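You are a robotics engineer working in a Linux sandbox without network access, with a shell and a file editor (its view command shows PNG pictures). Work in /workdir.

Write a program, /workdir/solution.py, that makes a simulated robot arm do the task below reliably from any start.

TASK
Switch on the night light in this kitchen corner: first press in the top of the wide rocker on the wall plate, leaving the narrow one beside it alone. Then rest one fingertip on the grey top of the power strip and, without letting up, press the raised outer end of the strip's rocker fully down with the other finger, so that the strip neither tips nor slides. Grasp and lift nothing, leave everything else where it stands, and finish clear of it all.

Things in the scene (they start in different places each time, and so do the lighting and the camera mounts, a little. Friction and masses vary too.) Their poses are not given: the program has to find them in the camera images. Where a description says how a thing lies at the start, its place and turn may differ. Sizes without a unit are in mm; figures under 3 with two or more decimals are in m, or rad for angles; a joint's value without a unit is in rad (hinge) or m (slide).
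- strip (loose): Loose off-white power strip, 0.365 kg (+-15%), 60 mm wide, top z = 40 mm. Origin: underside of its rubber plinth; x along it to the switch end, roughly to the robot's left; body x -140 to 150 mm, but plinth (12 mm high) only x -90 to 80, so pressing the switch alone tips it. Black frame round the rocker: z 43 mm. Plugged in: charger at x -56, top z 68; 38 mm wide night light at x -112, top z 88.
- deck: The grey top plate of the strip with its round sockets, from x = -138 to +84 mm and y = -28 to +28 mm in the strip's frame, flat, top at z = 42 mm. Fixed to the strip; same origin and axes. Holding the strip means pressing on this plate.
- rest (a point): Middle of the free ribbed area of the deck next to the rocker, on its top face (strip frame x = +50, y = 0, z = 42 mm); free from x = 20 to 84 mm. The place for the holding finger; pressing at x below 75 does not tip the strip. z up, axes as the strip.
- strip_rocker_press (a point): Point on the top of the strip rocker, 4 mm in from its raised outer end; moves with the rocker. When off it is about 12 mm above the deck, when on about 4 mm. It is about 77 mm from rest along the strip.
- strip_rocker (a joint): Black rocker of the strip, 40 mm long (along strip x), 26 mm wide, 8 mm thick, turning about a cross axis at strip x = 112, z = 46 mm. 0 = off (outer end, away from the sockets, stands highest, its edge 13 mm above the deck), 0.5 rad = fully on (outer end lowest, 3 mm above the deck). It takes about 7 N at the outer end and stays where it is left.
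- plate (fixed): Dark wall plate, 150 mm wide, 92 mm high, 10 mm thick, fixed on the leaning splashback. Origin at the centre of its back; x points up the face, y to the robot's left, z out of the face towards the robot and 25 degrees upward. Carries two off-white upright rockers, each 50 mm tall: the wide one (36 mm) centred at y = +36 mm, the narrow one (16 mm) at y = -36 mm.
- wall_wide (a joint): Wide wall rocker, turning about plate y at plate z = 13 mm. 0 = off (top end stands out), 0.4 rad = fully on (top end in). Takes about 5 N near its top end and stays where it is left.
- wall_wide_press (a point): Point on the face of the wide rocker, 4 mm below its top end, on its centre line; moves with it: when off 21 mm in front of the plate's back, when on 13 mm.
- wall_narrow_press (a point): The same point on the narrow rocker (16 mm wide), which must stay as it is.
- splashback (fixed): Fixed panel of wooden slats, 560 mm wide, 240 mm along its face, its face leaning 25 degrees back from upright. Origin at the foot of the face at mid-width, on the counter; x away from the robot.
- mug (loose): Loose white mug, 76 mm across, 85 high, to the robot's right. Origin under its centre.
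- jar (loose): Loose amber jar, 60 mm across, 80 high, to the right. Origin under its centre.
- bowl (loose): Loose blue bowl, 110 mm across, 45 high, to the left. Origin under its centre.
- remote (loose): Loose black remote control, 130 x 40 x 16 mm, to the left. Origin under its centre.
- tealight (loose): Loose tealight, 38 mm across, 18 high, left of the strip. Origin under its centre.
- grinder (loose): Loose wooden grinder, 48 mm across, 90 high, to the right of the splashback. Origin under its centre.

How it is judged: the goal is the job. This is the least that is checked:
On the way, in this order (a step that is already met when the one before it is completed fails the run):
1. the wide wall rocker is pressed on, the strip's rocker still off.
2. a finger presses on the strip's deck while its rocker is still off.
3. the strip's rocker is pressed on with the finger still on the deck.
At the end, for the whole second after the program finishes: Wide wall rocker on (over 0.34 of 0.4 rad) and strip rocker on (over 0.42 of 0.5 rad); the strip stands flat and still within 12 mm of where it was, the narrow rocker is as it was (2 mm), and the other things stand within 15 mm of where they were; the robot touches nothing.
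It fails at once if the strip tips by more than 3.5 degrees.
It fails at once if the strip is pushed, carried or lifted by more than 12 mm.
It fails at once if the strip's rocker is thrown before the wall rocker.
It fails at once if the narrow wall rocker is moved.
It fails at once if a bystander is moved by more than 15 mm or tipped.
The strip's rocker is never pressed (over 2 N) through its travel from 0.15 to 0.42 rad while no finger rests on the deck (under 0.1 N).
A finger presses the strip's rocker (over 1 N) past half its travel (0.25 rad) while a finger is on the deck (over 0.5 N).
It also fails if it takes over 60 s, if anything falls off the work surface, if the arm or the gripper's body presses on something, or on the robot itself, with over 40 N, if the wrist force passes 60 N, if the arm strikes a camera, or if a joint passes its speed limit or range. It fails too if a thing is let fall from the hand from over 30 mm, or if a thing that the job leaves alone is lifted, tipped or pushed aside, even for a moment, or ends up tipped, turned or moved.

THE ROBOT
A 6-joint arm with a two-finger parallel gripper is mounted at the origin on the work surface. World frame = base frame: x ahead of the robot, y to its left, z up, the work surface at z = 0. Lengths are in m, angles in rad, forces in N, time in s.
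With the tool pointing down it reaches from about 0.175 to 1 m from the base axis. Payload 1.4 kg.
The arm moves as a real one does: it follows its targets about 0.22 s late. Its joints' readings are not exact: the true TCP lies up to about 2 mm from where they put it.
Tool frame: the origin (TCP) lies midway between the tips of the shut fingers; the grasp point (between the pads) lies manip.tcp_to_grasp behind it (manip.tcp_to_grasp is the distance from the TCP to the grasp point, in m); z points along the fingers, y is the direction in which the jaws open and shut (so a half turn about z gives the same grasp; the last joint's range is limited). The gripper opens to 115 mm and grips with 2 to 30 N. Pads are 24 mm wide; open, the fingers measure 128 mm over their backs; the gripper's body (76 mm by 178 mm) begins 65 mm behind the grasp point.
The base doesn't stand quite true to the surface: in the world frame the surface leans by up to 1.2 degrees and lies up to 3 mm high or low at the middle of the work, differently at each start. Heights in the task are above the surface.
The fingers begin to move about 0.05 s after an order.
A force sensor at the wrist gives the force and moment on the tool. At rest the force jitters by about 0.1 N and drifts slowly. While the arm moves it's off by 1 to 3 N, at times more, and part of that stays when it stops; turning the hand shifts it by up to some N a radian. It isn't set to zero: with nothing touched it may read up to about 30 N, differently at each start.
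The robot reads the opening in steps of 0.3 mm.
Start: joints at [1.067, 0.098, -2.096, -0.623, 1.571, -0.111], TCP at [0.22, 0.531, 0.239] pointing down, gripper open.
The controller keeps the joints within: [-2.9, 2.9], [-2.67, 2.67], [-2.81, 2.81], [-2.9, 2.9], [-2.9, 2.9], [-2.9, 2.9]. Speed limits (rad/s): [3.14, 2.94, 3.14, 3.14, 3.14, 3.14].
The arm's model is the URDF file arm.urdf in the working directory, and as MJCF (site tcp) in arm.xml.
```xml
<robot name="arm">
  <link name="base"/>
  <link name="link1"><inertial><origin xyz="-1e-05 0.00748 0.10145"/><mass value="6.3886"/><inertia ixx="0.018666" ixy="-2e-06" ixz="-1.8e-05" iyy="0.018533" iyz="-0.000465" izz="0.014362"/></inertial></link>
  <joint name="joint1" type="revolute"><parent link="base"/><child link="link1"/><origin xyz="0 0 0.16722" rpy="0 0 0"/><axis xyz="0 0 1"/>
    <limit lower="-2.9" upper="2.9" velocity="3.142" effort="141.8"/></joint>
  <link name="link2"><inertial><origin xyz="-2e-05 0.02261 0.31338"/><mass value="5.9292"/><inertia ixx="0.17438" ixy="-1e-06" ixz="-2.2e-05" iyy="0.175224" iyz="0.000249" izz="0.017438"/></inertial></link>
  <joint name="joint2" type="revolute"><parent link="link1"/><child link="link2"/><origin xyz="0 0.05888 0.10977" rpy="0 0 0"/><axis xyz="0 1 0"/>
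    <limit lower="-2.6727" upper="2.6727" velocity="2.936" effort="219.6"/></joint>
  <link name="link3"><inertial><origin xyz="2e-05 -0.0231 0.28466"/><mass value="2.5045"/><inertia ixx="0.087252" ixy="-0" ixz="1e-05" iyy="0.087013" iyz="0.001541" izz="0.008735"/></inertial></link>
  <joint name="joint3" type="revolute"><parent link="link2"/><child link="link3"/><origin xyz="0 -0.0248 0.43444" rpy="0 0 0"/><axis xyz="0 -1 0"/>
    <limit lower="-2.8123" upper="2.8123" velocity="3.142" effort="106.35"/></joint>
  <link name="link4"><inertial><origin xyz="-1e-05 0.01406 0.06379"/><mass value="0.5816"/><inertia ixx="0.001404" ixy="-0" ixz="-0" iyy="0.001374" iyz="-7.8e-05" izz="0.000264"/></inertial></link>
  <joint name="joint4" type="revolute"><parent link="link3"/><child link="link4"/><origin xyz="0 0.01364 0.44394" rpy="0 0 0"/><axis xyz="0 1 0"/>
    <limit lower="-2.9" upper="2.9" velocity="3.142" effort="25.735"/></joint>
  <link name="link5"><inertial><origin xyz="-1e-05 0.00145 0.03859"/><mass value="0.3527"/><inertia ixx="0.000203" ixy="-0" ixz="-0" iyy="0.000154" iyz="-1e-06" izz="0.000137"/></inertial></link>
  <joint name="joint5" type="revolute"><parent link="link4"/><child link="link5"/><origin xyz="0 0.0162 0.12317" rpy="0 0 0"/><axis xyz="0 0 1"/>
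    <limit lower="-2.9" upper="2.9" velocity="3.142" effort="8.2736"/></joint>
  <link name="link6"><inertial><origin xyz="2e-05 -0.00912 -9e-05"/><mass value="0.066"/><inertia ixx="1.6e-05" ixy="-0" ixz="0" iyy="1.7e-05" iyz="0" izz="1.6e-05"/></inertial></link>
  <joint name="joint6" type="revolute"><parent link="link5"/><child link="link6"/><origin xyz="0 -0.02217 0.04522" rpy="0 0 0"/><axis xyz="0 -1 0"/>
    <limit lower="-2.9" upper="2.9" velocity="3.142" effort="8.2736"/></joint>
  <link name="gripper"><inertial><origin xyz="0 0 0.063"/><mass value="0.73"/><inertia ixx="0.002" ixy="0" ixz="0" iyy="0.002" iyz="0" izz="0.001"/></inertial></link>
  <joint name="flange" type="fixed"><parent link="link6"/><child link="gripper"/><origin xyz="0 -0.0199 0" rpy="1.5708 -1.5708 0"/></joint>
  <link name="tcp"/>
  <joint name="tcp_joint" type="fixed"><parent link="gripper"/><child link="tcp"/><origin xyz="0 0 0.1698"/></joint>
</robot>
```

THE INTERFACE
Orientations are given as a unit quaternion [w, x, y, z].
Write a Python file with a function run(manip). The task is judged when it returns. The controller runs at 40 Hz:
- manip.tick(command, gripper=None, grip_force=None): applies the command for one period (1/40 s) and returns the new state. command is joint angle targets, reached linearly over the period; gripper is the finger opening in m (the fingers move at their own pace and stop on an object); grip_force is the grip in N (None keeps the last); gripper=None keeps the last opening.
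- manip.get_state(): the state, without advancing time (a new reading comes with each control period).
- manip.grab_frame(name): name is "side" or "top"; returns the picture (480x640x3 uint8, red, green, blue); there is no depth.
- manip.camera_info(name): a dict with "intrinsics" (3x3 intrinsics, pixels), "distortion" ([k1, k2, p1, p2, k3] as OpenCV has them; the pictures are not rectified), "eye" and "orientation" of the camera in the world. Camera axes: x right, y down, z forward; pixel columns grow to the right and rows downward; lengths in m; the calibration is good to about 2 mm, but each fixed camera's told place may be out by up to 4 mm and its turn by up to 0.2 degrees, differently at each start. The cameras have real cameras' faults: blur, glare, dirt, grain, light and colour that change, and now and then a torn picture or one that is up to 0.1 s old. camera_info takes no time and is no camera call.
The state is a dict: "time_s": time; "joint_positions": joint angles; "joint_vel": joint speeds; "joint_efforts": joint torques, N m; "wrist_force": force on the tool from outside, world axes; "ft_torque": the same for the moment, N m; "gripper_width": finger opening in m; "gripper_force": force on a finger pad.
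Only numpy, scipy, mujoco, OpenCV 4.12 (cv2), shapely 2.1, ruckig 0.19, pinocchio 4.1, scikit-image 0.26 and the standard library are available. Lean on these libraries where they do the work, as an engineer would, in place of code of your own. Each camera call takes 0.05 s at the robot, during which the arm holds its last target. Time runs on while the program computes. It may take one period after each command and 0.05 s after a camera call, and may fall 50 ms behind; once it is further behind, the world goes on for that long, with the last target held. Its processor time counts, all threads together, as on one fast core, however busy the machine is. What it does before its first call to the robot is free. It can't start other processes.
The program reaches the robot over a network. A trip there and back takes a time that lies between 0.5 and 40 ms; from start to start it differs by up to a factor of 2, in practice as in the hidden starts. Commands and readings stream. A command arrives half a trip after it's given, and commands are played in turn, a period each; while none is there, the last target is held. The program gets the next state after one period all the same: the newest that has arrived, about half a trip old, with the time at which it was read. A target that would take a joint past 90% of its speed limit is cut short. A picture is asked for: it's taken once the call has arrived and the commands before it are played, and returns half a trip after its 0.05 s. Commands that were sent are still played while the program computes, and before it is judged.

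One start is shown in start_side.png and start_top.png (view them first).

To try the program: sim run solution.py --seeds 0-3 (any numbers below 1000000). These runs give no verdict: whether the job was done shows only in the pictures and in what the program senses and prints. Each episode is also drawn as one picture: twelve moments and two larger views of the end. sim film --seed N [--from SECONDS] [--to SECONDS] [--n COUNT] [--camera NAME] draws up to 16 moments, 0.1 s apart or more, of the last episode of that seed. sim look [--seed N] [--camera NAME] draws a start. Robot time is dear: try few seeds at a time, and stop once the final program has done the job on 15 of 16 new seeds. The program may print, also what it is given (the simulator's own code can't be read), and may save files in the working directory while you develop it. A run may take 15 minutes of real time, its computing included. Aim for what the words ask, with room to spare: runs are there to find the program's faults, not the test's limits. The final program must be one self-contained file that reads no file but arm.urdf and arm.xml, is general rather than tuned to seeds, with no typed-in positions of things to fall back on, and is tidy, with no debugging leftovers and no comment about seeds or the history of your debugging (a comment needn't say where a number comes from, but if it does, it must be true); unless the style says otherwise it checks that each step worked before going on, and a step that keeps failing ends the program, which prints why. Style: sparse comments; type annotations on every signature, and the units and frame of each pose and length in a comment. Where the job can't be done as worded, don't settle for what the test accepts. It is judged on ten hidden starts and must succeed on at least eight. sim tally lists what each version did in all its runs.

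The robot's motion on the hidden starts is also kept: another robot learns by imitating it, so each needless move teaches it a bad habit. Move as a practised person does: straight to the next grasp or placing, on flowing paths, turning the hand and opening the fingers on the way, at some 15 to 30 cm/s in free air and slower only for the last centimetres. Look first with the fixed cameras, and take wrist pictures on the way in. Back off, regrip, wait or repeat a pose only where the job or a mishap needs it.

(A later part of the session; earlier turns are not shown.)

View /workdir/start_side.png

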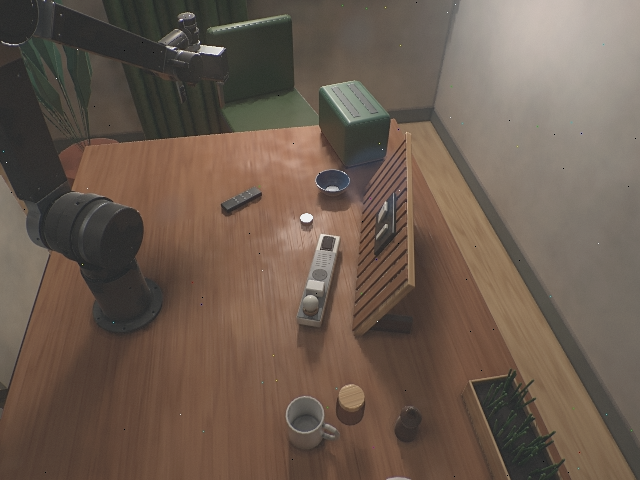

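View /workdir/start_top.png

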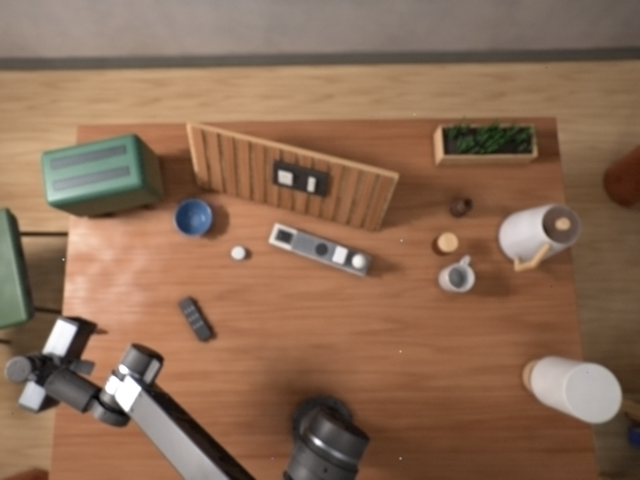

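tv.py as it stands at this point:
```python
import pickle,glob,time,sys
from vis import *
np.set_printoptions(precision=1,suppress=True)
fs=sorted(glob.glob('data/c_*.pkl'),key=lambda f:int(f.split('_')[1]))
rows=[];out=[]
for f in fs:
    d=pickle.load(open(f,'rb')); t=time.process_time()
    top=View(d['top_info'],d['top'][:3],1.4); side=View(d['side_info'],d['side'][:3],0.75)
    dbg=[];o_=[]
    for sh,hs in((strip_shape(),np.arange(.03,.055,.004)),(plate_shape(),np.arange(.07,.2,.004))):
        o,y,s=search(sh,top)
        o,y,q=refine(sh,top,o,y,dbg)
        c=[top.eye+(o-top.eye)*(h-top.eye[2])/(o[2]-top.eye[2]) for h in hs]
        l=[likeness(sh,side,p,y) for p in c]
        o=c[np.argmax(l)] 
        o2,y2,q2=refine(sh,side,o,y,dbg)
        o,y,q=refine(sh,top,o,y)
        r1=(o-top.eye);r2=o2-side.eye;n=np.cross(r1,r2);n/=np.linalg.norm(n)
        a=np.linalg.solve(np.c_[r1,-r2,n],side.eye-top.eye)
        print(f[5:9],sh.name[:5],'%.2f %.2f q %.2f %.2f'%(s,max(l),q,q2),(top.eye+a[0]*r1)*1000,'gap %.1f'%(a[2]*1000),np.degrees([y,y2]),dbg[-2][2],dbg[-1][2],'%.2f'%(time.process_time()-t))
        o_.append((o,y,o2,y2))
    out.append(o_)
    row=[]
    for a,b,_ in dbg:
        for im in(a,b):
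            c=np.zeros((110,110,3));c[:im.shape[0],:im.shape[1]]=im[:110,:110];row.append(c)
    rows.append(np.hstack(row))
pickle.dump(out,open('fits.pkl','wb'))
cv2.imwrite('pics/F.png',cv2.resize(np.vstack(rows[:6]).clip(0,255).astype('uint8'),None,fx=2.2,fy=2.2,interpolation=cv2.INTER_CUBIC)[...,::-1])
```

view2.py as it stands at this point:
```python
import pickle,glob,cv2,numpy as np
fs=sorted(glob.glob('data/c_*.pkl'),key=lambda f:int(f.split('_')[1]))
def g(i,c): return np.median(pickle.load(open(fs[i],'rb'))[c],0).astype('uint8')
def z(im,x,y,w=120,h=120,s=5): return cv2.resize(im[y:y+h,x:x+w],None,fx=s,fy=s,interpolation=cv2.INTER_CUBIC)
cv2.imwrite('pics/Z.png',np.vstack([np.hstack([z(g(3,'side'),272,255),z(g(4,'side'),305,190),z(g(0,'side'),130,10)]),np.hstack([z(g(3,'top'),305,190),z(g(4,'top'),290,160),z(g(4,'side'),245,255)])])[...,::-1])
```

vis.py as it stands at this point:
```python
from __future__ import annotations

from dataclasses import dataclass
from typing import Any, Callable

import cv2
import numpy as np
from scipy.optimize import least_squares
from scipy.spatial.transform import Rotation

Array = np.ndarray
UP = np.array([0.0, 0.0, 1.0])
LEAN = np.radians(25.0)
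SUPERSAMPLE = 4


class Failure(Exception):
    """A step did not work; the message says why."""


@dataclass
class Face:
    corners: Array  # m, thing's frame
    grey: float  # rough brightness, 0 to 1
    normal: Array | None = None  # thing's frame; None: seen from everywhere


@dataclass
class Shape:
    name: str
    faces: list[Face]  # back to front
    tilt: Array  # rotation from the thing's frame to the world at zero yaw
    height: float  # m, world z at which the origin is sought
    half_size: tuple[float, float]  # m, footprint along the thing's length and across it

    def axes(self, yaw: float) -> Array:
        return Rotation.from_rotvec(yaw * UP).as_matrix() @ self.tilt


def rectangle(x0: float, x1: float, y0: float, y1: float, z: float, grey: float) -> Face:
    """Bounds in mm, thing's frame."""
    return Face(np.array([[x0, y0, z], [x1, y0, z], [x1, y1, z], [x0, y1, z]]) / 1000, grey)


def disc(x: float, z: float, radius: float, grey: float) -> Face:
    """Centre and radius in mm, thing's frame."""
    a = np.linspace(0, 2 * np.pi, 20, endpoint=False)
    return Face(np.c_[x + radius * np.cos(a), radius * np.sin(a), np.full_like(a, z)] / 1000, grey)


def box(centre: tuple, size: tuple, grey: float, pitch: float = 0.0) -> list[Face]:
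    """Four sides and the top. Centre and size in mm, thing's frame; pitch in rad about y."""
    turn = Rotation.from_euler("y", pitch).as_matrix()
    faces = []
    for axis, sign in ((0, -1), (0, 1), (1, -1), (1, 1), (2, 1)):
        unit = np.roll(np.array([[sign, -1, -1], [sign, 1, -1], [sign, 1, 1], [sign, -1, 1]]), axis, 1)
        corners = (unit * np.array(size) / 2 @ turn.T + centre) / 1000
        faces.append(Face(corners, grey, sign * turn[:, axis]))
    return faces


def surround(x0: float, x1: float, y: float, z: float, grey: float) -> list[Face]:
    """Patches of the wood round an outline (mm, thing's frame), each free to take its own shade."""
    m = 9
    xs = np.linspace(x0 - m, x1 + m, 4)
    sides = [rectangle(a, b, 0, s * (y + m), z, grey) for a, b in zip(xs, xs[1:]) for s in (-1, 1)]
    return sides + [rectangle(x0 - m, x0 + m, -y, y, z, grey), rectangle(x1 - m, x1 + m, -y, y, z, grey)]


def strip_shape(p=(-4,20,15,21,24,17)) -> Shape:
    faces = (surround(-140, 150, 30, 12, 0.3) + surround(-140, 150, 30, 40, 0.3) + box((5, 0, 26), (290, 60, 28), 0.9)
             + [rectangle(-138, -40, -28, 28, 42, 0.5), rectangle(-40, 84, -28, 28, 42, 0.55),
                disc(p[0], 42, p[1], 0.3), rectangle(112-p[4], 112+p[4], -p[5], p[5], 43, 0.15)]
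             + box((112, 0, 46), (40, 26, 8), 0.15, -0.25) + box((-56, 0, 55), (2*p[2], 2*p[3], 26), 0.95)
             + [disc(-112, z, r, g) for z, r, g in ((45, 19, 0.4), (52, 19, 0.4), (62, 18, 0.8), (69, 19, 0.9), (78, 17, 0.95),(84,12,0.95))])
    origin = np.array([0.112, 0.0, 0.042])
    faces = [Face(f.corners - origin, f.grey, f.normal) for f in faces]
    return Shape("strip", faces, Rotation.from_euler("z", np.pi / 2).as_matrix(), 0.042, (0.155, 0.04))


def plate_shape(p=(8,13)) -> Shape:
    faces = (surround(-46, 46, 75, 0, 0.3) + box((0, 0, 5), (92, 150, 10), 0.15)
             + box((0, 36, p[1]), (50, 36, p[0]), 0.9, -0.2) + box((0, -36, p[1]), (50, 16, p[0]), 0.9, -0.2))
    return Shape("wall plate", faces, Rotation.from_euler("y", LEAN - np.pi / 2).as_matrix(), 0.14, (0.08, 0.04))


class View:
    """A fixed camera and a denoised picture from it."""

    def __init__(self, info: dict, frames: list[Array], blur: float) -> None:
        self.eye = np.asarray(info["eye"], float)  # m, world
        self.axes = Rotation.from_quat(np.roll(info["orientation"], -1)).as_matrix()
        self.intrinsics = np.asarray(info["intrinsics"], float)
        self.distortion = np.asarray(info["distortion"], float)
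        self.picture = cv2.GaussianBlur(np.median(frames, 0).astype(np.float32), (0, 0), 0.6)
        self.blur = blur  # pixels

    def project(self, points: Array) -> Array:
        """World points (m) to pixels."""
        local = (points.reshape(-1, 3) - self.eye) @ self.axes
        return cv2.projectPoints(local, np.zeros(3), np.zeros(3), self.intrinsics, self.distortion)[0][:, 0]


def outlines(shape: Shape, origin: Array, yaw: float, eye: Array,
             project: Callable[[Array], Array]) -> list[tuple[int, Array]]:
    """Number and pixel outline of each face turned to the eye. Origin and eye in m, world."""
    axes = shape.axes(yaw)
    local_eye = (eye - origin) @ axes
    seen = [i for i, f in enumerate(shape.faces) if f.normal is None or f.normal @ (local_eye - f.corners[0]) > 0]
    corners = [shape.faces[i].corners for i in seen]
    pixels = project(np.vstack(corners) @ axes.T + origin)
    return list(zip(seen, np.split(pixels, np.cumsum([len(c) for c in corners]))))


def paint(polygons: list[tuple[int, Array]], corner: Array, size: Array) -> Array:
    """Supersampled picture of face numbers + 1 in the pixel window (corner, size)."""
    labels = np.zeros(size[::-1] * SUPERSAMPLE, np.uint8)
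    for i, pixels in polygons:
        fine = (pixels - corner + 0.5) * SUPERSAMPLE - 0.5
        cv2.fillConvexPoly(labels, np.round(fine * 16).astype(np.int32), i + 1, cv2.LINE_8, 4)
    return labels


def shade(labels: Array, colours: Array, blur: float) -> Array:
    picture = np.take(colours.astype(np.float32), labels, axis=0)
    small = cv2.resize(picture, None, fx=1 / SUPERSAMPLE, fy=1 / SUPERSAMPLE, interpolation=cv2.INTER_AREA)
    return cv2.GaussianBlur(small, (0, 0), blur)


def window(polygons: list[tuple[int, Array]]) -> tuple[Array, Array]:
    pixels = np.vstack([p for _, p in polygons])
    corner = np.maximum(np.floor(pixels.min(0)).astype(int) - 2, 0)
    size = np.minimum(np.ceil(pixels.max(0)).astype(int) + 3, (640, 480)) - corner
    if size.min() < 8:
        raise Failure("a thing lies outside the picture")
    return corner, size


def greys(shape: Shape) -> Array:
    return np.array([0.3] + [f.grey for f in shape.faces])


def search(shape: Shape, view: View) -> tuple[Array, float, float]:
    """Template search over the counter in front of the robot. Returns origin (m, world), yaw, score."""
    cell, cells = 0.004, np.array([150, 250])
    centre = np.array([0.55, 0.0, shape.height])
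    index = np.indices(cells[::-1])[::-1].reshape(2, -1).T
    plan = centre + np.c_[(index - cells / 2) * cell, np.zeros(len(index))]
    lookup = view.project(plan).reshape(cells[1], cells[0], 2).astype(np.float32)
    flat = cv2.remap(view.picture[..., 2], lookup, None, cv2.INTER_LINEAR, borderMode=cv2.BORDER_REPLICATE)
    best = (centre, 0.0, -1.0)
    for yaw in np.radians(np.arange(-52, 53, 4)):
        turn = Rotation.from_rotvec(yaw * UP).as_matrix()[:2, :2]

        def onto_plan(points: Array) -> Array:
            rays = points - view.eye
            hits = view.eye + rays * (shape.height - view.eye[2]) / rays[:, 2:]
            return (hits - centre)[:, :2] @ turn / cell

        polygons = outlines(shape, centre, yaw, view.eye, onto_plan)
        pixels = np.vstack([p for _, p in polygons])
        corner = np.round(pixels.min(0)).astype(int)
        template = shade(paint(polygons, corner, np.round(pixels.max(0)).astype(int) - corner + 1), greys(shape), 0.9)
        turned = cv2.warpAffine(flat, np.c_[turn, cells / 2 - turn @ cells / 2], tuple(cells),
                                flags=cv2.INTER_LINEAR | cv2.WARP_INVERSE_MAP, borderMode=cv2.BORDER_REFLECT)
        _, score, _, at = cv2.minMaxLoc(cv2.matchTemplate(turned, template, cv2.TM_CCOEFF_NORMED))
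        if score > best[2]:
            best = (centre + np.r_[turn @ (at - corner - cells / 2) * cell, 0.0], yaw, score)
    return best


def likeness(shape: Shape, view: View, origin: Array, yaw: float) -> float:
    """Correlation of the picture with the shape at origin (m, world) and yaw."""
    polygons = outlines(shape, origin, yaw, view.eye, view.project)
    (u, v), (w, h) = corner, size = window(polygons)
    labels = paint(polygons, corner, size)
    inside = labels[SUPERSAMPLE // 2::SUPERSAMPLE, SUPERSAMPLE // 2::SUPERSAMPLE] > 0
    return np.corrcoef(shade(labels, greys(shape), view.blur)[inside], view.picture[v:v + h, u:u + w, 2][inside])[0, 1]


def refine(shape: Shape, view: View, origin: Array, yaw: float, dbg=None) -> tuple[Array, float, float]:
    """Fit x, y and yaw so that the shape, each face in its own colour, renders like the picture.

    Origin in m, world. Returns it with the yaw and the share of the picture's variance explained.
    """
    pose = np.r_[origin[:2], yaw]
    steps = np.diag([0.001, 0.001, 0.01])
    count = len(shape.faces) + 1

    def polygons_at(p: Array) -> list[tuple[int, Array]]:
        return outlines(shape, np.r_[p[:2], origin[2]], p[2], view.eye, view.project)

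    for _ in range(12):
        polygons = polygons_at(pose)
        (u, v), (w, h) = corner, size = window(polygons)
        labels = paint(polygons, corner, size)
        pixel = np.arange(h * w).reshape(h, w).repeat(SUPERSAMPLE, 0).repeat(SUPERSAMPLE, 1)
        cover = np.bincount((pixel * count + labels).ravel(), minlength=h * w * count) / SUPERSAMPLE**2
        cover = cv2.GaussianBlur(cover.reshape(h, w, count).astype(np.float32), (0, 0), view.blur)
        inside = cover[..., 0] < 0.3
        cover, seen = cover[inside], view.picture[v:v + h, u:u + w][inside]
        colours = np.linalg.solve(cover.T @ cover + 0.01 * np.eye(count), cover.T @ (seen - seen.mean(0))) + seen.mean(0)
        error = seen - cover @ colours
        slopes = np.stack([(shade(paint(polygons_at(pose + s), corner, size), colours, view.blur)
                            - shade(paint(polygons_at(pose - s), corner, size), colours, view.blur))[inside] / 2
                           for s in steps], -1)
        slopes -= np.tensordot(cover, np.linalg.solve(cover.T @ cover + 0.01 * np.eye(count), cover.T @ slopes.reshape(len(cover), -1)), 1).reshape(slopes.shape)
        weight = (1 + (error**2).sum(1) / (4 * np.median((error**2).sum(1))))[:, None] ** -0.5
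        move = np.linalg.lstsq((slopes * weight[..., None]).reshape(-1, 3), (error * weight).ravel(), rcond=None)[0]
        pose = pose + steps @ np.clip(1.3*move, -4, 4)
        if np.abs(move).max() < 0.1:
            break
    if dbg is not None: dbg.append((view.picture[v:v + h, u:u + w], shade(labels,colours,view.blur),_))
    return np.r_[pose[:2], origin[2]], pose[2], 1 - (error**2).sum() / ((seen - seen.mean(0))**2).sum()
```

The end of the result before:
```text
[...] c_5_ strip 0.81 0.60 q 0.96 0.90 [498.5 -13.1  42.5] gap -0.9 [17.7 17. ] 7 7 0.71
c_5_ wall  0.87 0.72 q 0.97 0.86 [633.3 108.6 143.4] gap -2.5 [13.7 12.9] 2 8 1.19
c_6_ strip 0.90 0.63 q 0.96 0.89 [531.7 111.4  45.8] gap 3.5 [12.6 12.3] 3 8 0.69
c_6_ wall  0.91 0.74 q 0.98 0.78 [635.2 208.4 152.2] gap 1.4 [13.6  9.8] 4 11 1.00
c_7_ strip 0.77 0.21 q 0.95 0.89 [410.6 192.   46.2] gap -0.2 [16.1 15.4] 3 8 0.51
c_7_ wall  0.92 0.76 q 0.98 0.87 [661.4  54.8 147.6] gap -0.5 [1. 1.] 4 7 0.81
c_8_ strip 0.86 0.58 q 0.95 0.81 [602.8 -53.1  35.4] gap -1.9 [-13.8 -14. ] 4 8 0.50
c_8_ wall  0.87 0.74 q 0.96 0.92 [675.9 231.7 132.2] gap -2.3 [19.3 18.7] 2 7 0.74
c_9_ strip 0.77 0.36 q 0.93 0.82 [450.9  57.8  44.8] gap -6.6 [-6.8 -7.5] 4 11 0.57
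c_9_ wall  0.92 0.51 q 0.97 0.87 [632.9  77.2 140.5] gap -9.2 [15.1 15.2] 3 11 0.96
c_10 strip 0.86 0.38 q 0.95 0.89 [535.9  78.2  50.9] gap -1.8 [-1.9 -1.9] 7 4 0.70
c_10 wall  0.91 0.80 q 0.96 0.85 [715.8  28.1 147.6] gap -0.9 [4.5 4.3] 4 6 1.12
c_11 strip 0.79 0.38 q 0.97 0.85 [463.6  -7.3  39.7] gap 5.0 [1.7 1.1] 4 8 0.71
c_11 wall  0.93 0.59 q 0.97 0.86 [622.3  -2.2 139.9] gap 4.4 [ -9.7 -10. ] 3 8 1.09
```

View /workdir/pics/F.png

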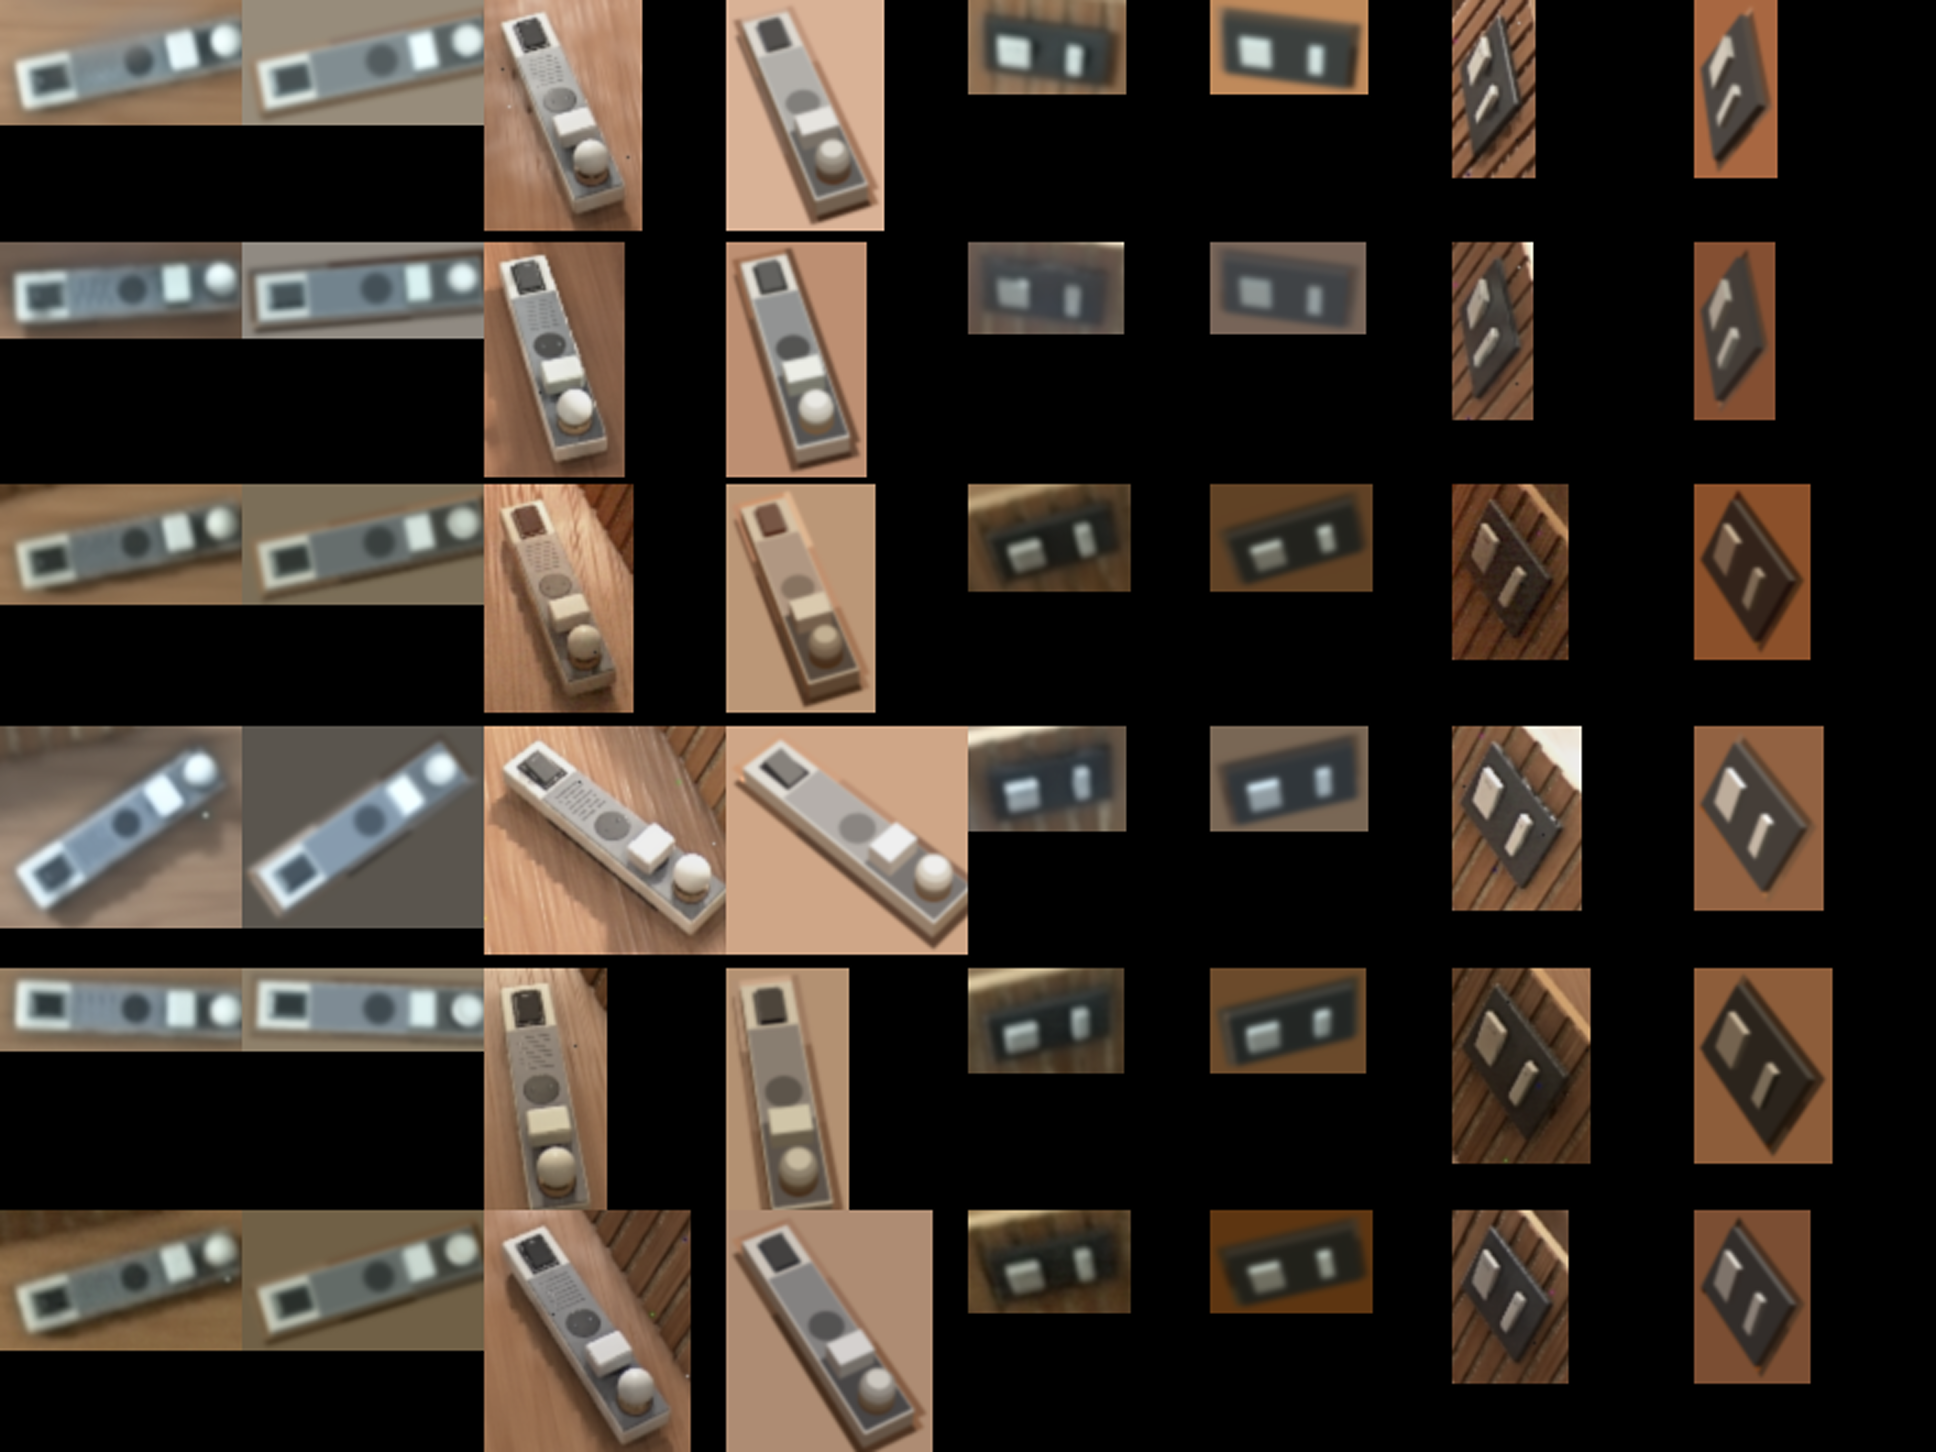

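```bash
cd /workdir; sed -i 's/def plate_shape(p=(8,13))/def plate_shape(p=(8,13,-0.2,-0.2))/; s/(50, 36, p\[0\]), 0.9, -0.2/(50, 36, p[0]), 0.9, p[2]/; s/(50, 16, p\[0\]), 0.9, -0.2/(50, 16, p[0]), 0.9, p[3]/' vis.py
cat > tg.py <<'E'
import pickle,glob
from vis import *
np.set_printoptions(precision=3,suppress=True,linewidth=200)
fs=sorted(glob.glob('data/c_*.pkl'),key=lambda f:int(f.split('_')[1]))
F=pickle.load(open('fits.pkl','rb'))
V=[]
for f in fs:
    d=pickle.load(open(f,'rb'));V.append((View(d['top_info'],d['top'][:3],1.4),View(d['side_info'],d['side'][:3],0.75)))
def ev(sh,k,idx=range(12)):
    return np.array([[1-refine(sh,V[i][c],F[i][k][2*c],F[i][k][2*c+1])[2] for i in idx] for c in (0,1)])
for p in ((8,13,-.2,-.2),(8,13,-.2,.2),(8,13,-.2,0),(8,13,.2,-.2)): print(p);print(ev(plate_shape(p),1))
p=[-4,20,15,21,24,17]
for j,vals in ((0,(-4,-2,0,2)),(1,(18,19,20,21)),(2,(14,15,16,17,18)),(3,(20,21,22,23,24)),(4,(22,23,24,25)),(5,(16,17,18,19))):
    r=[]
    for v in vals:
        p[j]=v;r.append(ev(strip_shape(p),0,range(0,12,2)).mean(1))
    r=np.array(r);p[j]=vals[np.argmin((r/r.mean(0)).sum(1))];print(j,vals,r.T,p)
for b in (0.6,0.75,0.9,1.2,1.4,1.6,1.8):
    for v in V: v[0].blur=v[1].blur=b
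    print(b,ev(strip_shape(p),0,range(0,12,2)).mean(1))
E
OMP_NUM_THREADS=1 python tg.py
```

```text
(8, 13, -0.2, -0.2)
[[0.018 0.037 0.054 0.021 0.033 0.034 0.019 0.017 0.036 0.029 0.041 0.029]
 [0.151 0.108 0.148 0.083 0.134 0.136 0.21  0.126 0.076 0.112 0.146 0.145]]
(8, 13, -0.2, 0.2)
[[0.041 0.043 0.033 0.024 0.057 0.043 0.035 0.042 0.053 0.046 0.033 0.06 ]
 [0.274 0.167 0.155 0.167 0.224 0.192 0.245 0.261 0.198 0.198 0.15  0.293]]
(8, 13, -0.2, 0)
[[0.022 0.033 0.021 0.018 0.024 0.032 0.022 0.025 0.046 0.031 0.028 0.039]
 [0.199 0.077 0.087 0.101 0.143 0.121 0.218 0.182 0.129 0.123 0.095 0.228]]
(8, 13, 0.2, -0.2)
[[0.063 0.087 0.145 0.093 0.142 0.112 0.078 0.066 0.076 0.085 0.08  0.091]
 [0.363 0.332 0.351 0.258 0.331 0.356 0.332 0.321 0.246 0.367 0.287 0.363]]
0 (-4, -2, 0, 2) [[0.044 0.043 0.044 0.047]
 [0.126 0.124 0.123 0.126]] [-2, 20, 15, 21, 24, 17]
1 (18, 19, 20, 21) [[0.041 0.041 0.043 0.045]
 [0.124 0.124 0.124 0.125]] [-2, 18, 15, 21, 24, 17]
2 (14, 15, 16, 17, 18) [[0.043 0.041 0.038 0.037 0.039]
 [0.122 0.124 0.13  0.136 0.143]] [-2, 18, 16, 21, 24, 17]
3 (20, 21, 22, 23, 24) [[0.04  0.038 0.04  0.042 0.045]
 [0.129 0.13  0.132 0.136 0.143]] [-2, 18, 16, 21, 24, 17]
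4 (22, 23, 24, 25) [[0.042 0.039 0.038 0.039]
 [0.131 0.131 0.13  0.129]] [-2, 18, 16, 21, 24, 17]
5 (16, 17, 18, 19) [[0.04  0.038 0.039 0.04 ]
 [0.13  0.13  0.132 0.134]] [-2, 18, 16, 21, 24, 17]
0.6 [0.094 0.144]
0.75 [0.075 0.13 ]
0.9 [0.062 0.121]
1.2 [0.045 0.114]
1.4 [0.038 0.114]
1.6 [0.036 0.116]
1.8 [0.036 0.119]
```

```bash
cd /workdir; python - <<'E'
s=open('vis.py').read()
a=s.index('def strip_shape'); b=s.index('class View')
s=s[:a]+'''def strip_shape() -> Shape:
    """The strip, with its origin moved to the deck's level under the rocker's axis."""
    lamp = ((45, 19, 0.4), (52, 19, 0.4), (62, 18, 0.8), (69, 19, 0.9), (78, 17, 0.95), (84, 12, 0.95))
    wood = surround(-140, 150, 30, 12) + surround(-140, 150, 30, 40)
    faces = (wood + box((5, 0, 26), (290, 60, 28), 0.9)
             + [rectangle(-138, -40, -28, 28, 42, 0.5), rectangle(-40, 84, -28, 28, 42, 0.55),
                disc(-2, 42, 19, 0.3), rectangle(88, 136, -17, 17, 43, 0.15)]
             + box((112, 0, 46), (40, 26, 8), 0.15, -0.25) + box((-56, 0, 55), (31, 42, 26), 0.95)
             + [disc(-112, *layer) for layer in lamp])
    faces = [Face(f.corners - (0.112, 0.0, DECK_HEIGHT), f.grey, f.normal) for f in faces]
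    return Shape("strip", faces, len(wood), Rotation.from_euler("z", np.pi / 2).as_matrix(), (DECK_HEIGHT, DECK_HEIGHT))


def plate_shape() -> Shape:
    wood = surround(-46, 46, 75, 0)
    faces = (wood + box((0, 0, 5), (92, 150, 10), 0.15)
             + box((0, 36, 13), (50, 36, 8), 0.9, -0.2) + box((0, -36, 13), (50, 16, 8), 0.9, -0.08))
    return Shape("wall plate", faces, len(wood), Rotation.from_euler("y", LEAN - np.pi / 2).as_matrix(), (0.08, 0.18))


'''+s[b:]
s=s.replace('''    tilt: Array  # rot''','''    backdrop: int  # how many of the first faces are the wood round the thing
    tilt: Array  # rot''').replace('''    height: float  # m, world z at which the origin is sought
    half_size: tuple[float, float]  # m, footprint along the thing's length and across it
''','''    heights: tuple[float, float]  # m, range of world z in which the origin is sought
''').replace('y: float, z: float, grey: float) -> list[Face]:\n    """Patches','y: float, z: float) -> list[Face]:\n    """Patches').replace('    m = 9\n','    m, grey = 9, 0.3\n')
s=s.replace('0.0, shape.height])','0.0, np.mean(shape.heights)])').replace('(shape.height - view','(centre[2] - view')
s=s.replace('LEAN = np.radians(25.0)\n','LEAN = np.radians(25.0)\nDECK_HEIGHT = 0.042  # m above the counter\n')
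s=s[:s.index('def likeness')]+'''def search_nearby(shape: Shape, view: View, ends: Array, yaw: float) -> tuple[Array, float]:
    """Template search round the segment between two possible origins (m, world). Returns origin, score."""
    middle = ends.mean(0)
    polygons = outlines(shape, middle, yaw, view.eye, view.project)
    corner, size = window(polygons)
    labels = paint(polygons, corner, size)
    mask = (labels[SUPERSAMPLE // 2::SUPERSAMPLE, SUPERSAMPLE // 2::SUPERSAMPLE] > shape.backdrop).astype(np.uint8)
    pixel = view.project(middle)[0]
    reach = np.abs(view.project(ends) - pixel).max(0).astype(int) + 9
    area = cv2.getRectSubPix(view.blue, tuple(size + 2 * reach), tuple(corner + (size - 1) / 2))
    scores = cv2.matchTemplate(area, shade(labels, greys(shape), view.blur), cv2.TM_CCOEFF_NORMED, mask=mask)
    _, score, _, at = cv2.minMaxLoc(np.nan_to_num(scores, posinf=0.0))
    sight = view.axes @ np.r_[cv2.undistortPoints(pixel + at - reach, view.intrinsics, view.distortion).ravel(), 1.0]
    return crossing(ends[0], ends[1] - ends[0] + 1e-6 * UP, view.eye, sight) , score


def refine(shape: Shape, view: View, origin: Array, yaw: float) -> tuple[Array, float, float]:
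    """Fit x, y and yaw so that the shape, each face in its own colour, renders like the picture.

    Origin in m, world. Returns it with the yaw and the share of the picture's variance explained.
    """
    pose = np.r_[origin[:2], yaw]
    steps = np.diag([0.001, 0.001, 0.01])
    count = len(shape.faces) + 1

    def polygons_at(p: Array) -> list[tuple[int, Array]]:
        return outlines(shape, np.r_[p[:2], origin[2]], p[2], view.eye, view.project)

    for _ in range(8):
        polygons = polygons_at(pose)
        (u, v), (w, h) = corner, size = window(polygons)
        labels = paint(polygons, corner, size)
        pixel = np.arange(h * w).reshape(h, w).repeat(SUPERSAMPLE, 0).repeat(SUPERSAMPLE, 1)
        cover = np.bincount((pixel * count + labels).ravel(), minlength=h * w * count) / SUPERSAMPLE**2
        cover = cv2.GaussianBlur(cover.reshape(h, w, count).astype(np.float32), (0, 0), view.blur)
        inside = cover[..., 0] < 0.3
        cover, seen = cover[inside], view.picture[v:v + h, u:u + w][inside]
        seen = seen - seen.mean(0)
        unmix = np.linalg.solve(cover.T @ cover + 0.01 * np.eye(count), cover.T)
        colours = unmix @ seen
        error = seen - cover @ colours
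        slopes = np.hstack([(shade(paint(polygons_at(pose + s), corner, size), colours, view.blur)
                             - shade(paint(polygons_at(pose - s), corner, size), colours, view.blur))[inside] / 2
                            for s in steps])
        slopes -= cover @ (unmix @ slopes)
        squares = (error**2).sum(1, keepdims=True)
        weight = (1 + squares / (4 * np.median(squares) + 1e-6)) ** -0.5
        design = (slopes * weight).reshape(-1, 3, 3).transpose(0, 2, 1).reshape(-1, 3)
        move = np.linalg.lstsq(design, (error * weight).ravel(), rcond=None)[0]
        pose = pose + steps @ np.clip(1.4 * move, -4, 4)
        if np.abs(move).max() < 0.15:
            break
    return np.r_[pose[:2], origin[2]], pose[2], 1 - squares.sum() / ((seen**2).sum() + 1e-6)


def at_height(eye: Array, point: Array, height: float) -> Array:
    """Where the sight line through a point has a given z. All in m, world."""
    return eye + (point - eye) * (height - eye[2]) / (point[2] - eye[2])


def sight_thing(shape: Shape, top: View, side: View) -> tuple[list[Array], float]:
    """For each camera a point (m, world) on its sight line to the shape's origin, and the shape's yaw."""
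    origin, yaw, score = search(shape, top)
    origin, yaw, _ = refine(shape, top, origin, yaw)
    ends = np.array([at_height(top.eye, origin, z) for z in shape.heights])
    from_side, side_score = search_nearby(shape, side, ends, yaw)
    from_side, side_yaw, side_fit = refine(shape, side, from_side, yaw)
    from_top, yaw, fit = refine(shape, top, at_height(top.eye, origin, from_side[2]), yaw)
    print(shape.name, np.round([score, side_score, fit, side_fit, yaw - side_yaw], 2))
    if score < 0.55 or fit < 0.8 or side_fit < 0.55 or abs(yaw - side_yaw) > 0.15:
        raise Failure(f"the {shape.name} was not found in the pictures")
    return [from_top, from_side], (2 * yaw + side_yaw) / 3


def triangulate(views: list[View], sightings: list[list[Array]]) -> Array:
    """Origins of strip and plate (m, world), allowing for each camera's mounting error."""

    def residuals(x: Array) -> Array:
        origins, shifts = x.reshape(2, 2, 3)
        terms = [shifts.ravel() / 0.0025, [(origins[0, 2] - DECK_HEIGHT) / 0.0025]]
        for origin, points in zip(origins, sightings):
            for view, shift, point in zip(views, shifts, points):
                ray = (point - view.eye) / np.linalg.norm(point - view.eye)
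                terms.append(np.cross(ray, origin - point - shift) / 0.001)
        return np.concatenate(terms)

    fit = least_squares(residuals, np.r_[sightings[0][0], sightings[1][0], np.zeros(6)], method="lm")
    print('cost',fit.cost)
    if fit.cost > 20:
        raise Failure("the two cameras disagree")
    return fit.x[:6].reshape(2, 3)
'''
s=s.replace('''    return crossing(ends[0], ends[1] - ends[0] + 1e-6 * UP, view.eye, sight) , score''','''    options = [at_height(view.eye, view.eye + sight, end[2]) for end in line]
    return options[np.argmin(np.linalg.norm(options - line, axis=1))], score''').replace('    options = [at','    line = np.linspace(*ends, 50)\n    options = [at')
s=s.replace("        self.blur = blur","        self.blue = np.ascontiguousarray(self.picture[..., 2])  # wood is dark in it\n        self.blur = blur").replace("view.picture[..., 2], lookup","view.blue, lookup")
open('vis.py','w').write(s)
E
cat > tv.py <<'E'
import pickle,glob,time,sys
from vis import *
np.set_printoptions(precision=2,suppress=True)
fs=sorted(glob.glob('data/c_*.pkl'),key=lambda f:int(f.split('_')[1]))
for f in fs:
    d=pickle.load(open(f,'rb')); t=time.process_time()
    top=View(d['top_info'],d['top'][:3],1.6); side=View(d['side_info'],d['side'][:3],1.0)
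    r=[sight_thing(s,top,side) for s in (strip_shape(),plate_shape())]
    o=triangulate([top,side],[x[0] for x in r])
    print(f,(o*1000).ravel(),np.degrees([x[1] for x in r]),time.process_time()-t)
E
OMP_NUM_THREADS=1 python tv.py
cat > mot.py <<'E'


@dataclass
class Pose:
    position: Array  # m, world
    rotation: Rotation  # own frame to world

    def point(self, local: Array) -> Array:
        """A point given in m in this frame, in the world."""
        return self.position + self.rotation.apply(local)


class Arm:
    """Streams TCP poses (m, world) to the robot and reads the load on the tool."""

    def __init__(self, manip: Any) -> None:
        self.manip = manip
        self.model = mujoco.MjModel.from_xml_path("arm.xml")
        self.data = mujoco.MjData(self.model)
        self.state = manip.get_state()
        self.joints = np.array(self.state["joint_positions"])
        self.target = self.forward(self.joints)
        self.opening = float(self.state["gripper_width"])  # m
        self.wrenches = deque([np.r_[self.state["wrist_force"], self.state["ft_torque"]]], maxlen=6)
        self.zero = self.wrenches[0]
        self.log=[];self.tag=0

    def forward(self, joints: Array) -> Pose:
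        self.data.qpos[:] = joints
        mujoco.mj_kinematics(self.model, self.data)
        return Pose(self.data.site_xpos[0].copy(), Rotation.from_matrix(self.data.site_xmat[0].reshape(3, 3)))

    def inverse(self, pose: Pose) -> Array:
        joints, jacobian = self.joints.copy(), np.zeros((6, 6))
        for _ in range(20):
            now = self.forward(joints)
            error = np.r_[pose.position - now.position, (pose.rotation * now.rotation.inv()).as_rotvec()]
            if np.abs(error).max() < 1e-6:
                return joints
            mujoco.mj_comPos(self.model, self.data)
            mujoco.mj_jacSite(self.model, self.data, jacobian[:3], jacobian[3:], 0)
            joints += np.linalg.solve(jacobian, error)
        raise Failure("a pose is out of reach")

    def step(self, pose: Pose) -> None:
        self.joints, self.target = self.inverse(pose), pose
        self.state = self.manip.tick(self.joints, gripper=self.opening, grip_force=GRIP_FORCE)
        self.wrenches.append(np.r_[self.state["wrist_force"], self.state["ft_torque"]])
        p=self.pose()
        self.log.append(np.r_[self.state['time_s'],self.tag,pose.position,pose.rotation.as_quat(),p.position,p.rotation.as_quat(),self.wrenches[-1],self.zero,self.state['gripper_width'],self.state['gripper_force']])

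    def pose(self) -> Pose:
        return self.forward(self.state["joint_positions"])

    def tare(self) -> None:
        self.zero = np.mean(self.wrenches, 0)

    def force(self) -> Array:
        """N, world axes."""
        return (self.wrenches[-1] - self.zero)[:3]

    def glide(self, via: list[Array], goal: Pose, start_speed: float = 0.0, end_speed: float = 0.0, turn=(0.0,0.85)) -> None:
        """Follow the Bezier curve with control points via (m, world) to goal, turning on the way. Speeds in m/s."""
        curve = BPoly(np.array([self.target.position, *via, goal.position])[:, None], [0, 1])
        samples = np.linspace(0, 1, 400)
        lengths = np.r_[0, np.cumsum(np.linalg.norm(np.diff(curve(samples), axis=0), axis=1))]
        slerp = Slerp([0, 1], Rotation.concatenate([self.target.rotation, goal.rotation]))
        plan, timing = ruckig.InputParameter(1), ruckig.Trajectory(1)
        plan.current_position, plan.target_position = [0.0], [lengths[-1]]
        plan.current_velocity, plan.target_velocity = [start_speed], [end_speed]
        plan.max_velocity, plan.max_acceleration, plan.max_jerk = [0.28], [0.6], [3.0]
        ruckig.Ruckig(1).calculate(plan, timing)
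        for t in np.linspace(0, timing.duration, int(np.ceil(timing.duration / PERIOD)) + 1)[1:]:
            done = timing.at_time(t)[0][0]
            share = np.clip((t / timing.duration - turn[0]) / (turn[1] - turn[0]), 0, 1)
            self.step(Pose(curve(np.interp(done, lengths, samples)), slerp(share**2 * (3 - 2 * share))))
E
cat > head.py <<'E'
from collections import deque
import mujoco, ruckig
from scipy.interpolate import BPoly
from scipy.spatial.transform import Slerp
PERIOD=1/40;GRIP_FORCE=30.0
E
cat > exp.py <<'E'

def run(manip):
    import pickle
    arm=Arm(manip)
    top,side=[View(manip.camera_info(n),[manip.grab_frame(n) for _ in range(3)],b) for n,b in (('top',1.6),('side',1.0))]
    shapes=(strip_shape(),plate_shape())
    r=[sight_thing(s,top,side) for s in shapes]
    o=triangulate([top,side],[x[0] for x in r])
    strip,plate=[Pose(p,Rotation.from_matrix(s.axes(x[1]))) for p,s,x in zip(o,shapes,r)]
    print(o,manip.get_state()['time_s'],arm.target.rotation.as_matrix())
    pics=[]
    def snap(): pics.append([manip.grab_frame('side'),manip.grab_frame('top')])
    def hand(z,y):
        R=Rotation.from_matrix(np.c_[np.cross(y,z),y,z]);return R
    up,left,n=plate.rotation.as_matrix().T
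    th=np.radians(55); z=-n*np.sin(th)-up*np.cos(th)
    sg=np.sign(arm.target.rotation.as_matrix()[:,1]@left);print(sg)
    R=hand(z,sg*left); w=np.cross(left,z); w*=np.sign(w@up)
    tip=plate.point([.016,.036,.0203])-0.010*w
    arm.opening=0.0
    arm.glide([tip+0.12*n+0.03*UP],Pose(tip+0.015*n,R),end_speed=0.01)
    arm.tag=1
    for i in range(200):
        arm.step(Pose(arm.target.position-n*0.008*PERIOD,R))
        if i==14: arm.tare()
        if i>14 and arm.force()@n>14: break
    arm.tag=2
    for i in range(20): arm.step(arm.target)
    snap()
    ax,lat,_=strip.rotation.as_matrix().T
    W=0.076
    piv=np.array([0,-sg*(W/2+0.005),0])
    def at(p,t):
        R=hand(-UP*np.cos(t)+ax*np.sin(t),sg*(ax*np.cos(t)+UP*np.sin(t)))
        return Pose(p-R.apply(piv),R)
    p=strip.point([0.012-W-0.005,0,0.012]); t=0.22
    arm.tag=3;arm.opening=W
    g=at(p,t)
    arm.glide([arm.target.position+0.06*n,g.position+0.09*UP],g,end_speed=0.01,turn=(0.15,0.85))
    arm.tag=4
    for i in range(200):
        p=p-UP*0.005*PERIOD;arm.step(at(p,t))
        if i==14: arm.tare()
        if i>14 and arm.force()[2]>6: break
    arm.tag=5
    for i in range(20): arm.step(arm.target)
    snap();arm.tag=6
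    f0=arm.force()[2]
    for i in range(200):
        t-=0.06*PERIOD;arm.step(at(p,t))
        if arm.force()[2]>f0+15 or t<0.01:break
    arm.tag=7
    for i in range(20): arm.step(arm.target)
    snap();arm.tag=8
    arm.glide([],Pose(arm.target.position+0.1*UP,arm.target.rotation))
    for i in range(20): arm.step(arm.target)
    snap()
    pickle.dump(dict(log=np.array(arm.log),pics=pics,strip=(strip.position,strip.rotation.as_matrix()),plate=(plate.position,plate.rotation.as_matrix()),sg=sg),open('/workdir/last.pkl','wb'))
E
cat vis.py head.py mot.py exp.py > e.py; python -c "
import mujoco,numpy as np
m=mujoco.MjModel.from_xml_path('arm.xml');d=mujoco.MjData(m);d.qpos[:]=[1.067, 0.098, -2.096, -0.623, 1.571, -0.111];mujoco.mj_kinematics(m,d);print(d.site_xpos,d.site_xmat.reshape(3,3))"
```

```text
strip [0.79 0.36 0.96 0.91 0.01]
wall plate [0.92 0.74 0.98 0.83 0.02]
cost 0.9485690392712451
data/c_0_326363.pkl [408.78 116.6   41.62 700.24  34.9  144.14] [11.47 -7.4 ] 0.611128916
strip [0.83 0.6  0.95 0.92 0.01]
wall plate [0.93 0.86 0.97 0.93 0.  ]
cost 3.952958834593155
data/c_1_331944.pkl [504.08 104.78  39.24 696.29  47.97 135.76] [ 3.35 -8.62] 0.510568516
strip [0.77 0.26 0.96 0.89 0.01]
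wall plate [0.91 0.74 0.98 0.91 0.  ]
cost 0.1091923354237929
data/c_2_326542.pkl [410.31 122.5   42.41 596.51  75.86 140.18] [12.42 16.74] 0.5899344830000002
strip [0.8  0.39 0.95 0.87 0.02]
wall plate [0.92 0.86 0.99 0.91 0.  ]
cost 0.42388799790338116
data/c_3_320280.pkl [441.64 -41.25  41.35 668.86  -3.08 143.05] [34.26 11.34] 0.747078675
strip [0.79 0.5  0.97 0.88 0.  ]
wall plate [0.92 0.79 0.98 0.89 0.  ]
cost 0.9287288990204734
data/c_4_308624.pkl [435.55 -22.94  40.75 601.96 -51.77 142.53] [-1.02 14.68] 0.6664060259999998
strip [0.81 0.52 0.97 0.91 0.01]
wall plate [0.89 0.78 0.98 0.88 0.01]
cost 0.4051770138982847
data/c_5_316102.pkl [498.14 -13.    41.84 631.75 108.47 143.09] [17.46 13.18] 0.7687541559999995
strip [0.9  0.64 0.97 0.91 0.  ]
wall plate [0.91 0.82 0.98 0.9  0.02]
cost 1.1002689359142392
data/c_6_365874.pkl [534.15 111.64  42.52 639.93 210.46 145.54] [12.48 13.94] 0.6223674339999992
strip [0.77 0.17 0.96 0.9  0.01]
wall plate [0.92 0.79 0.98 0.85 0.02]
cost 0.661887959129562
data/c_7_296469.pkl [410.87 192.81  42.59 662.24  56.27 143.62] [15.95  1.94] 0.5977384749999999
strip [0.86 0.5  0.96 0.82 0.  ]
wall plate [ 0.88  0.81  0.97  0.9  -0.01]
cost 0.8549104985720165
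data/c_8_350651.pkl [600.95 -54.66  40.76 673.31 229.18 135.95] [-13.93  18.52] 0.746332904
strip [0.78 0.51 0.94 0.88 0.01]
wall plate [ 0.93  0.72  0.98  0.91 -0.02]
cost 2.9771978719519203
data/c_9_336083.pkl [447.32  56.78  42.17 628.14  77.07 138.16] [-7.12 14.71] 0.5813200539999999
strip [ 0.85  0.33  0.97  0.9  -0.  ]
wall plate [0.92 0.86 0.97 0.91 0.  ]
cost 0.9621388434159818
data/c_10_363929.pkl [535.9   79.98  43.26 716.31  29.67 142.51] [-1.96  4.07] 0.5776553150000003
strip [0.79 0.53 0.97 0.87 0.01]
wall plate [0.93 0.71 0.96 0.79 0.06]
cost 1.3933027967518679
data/c_11_307996.pkl [465.94  -7.49  41.46 625.32  -2.21 141.42] [ 1.54 -7.86] 0.6270525960000004
[[0.21979921 0.5312322  0.23834025]] [[ 3.82776661e-01  9.23840868e-01 -2.80085509e-04]
 [ 9.23840893e-01 -3.82776695e-01 -7.86380614e-05]
 [-1.79859260e-04 -2.28653632e-04 -9.99999958e-01]]
```

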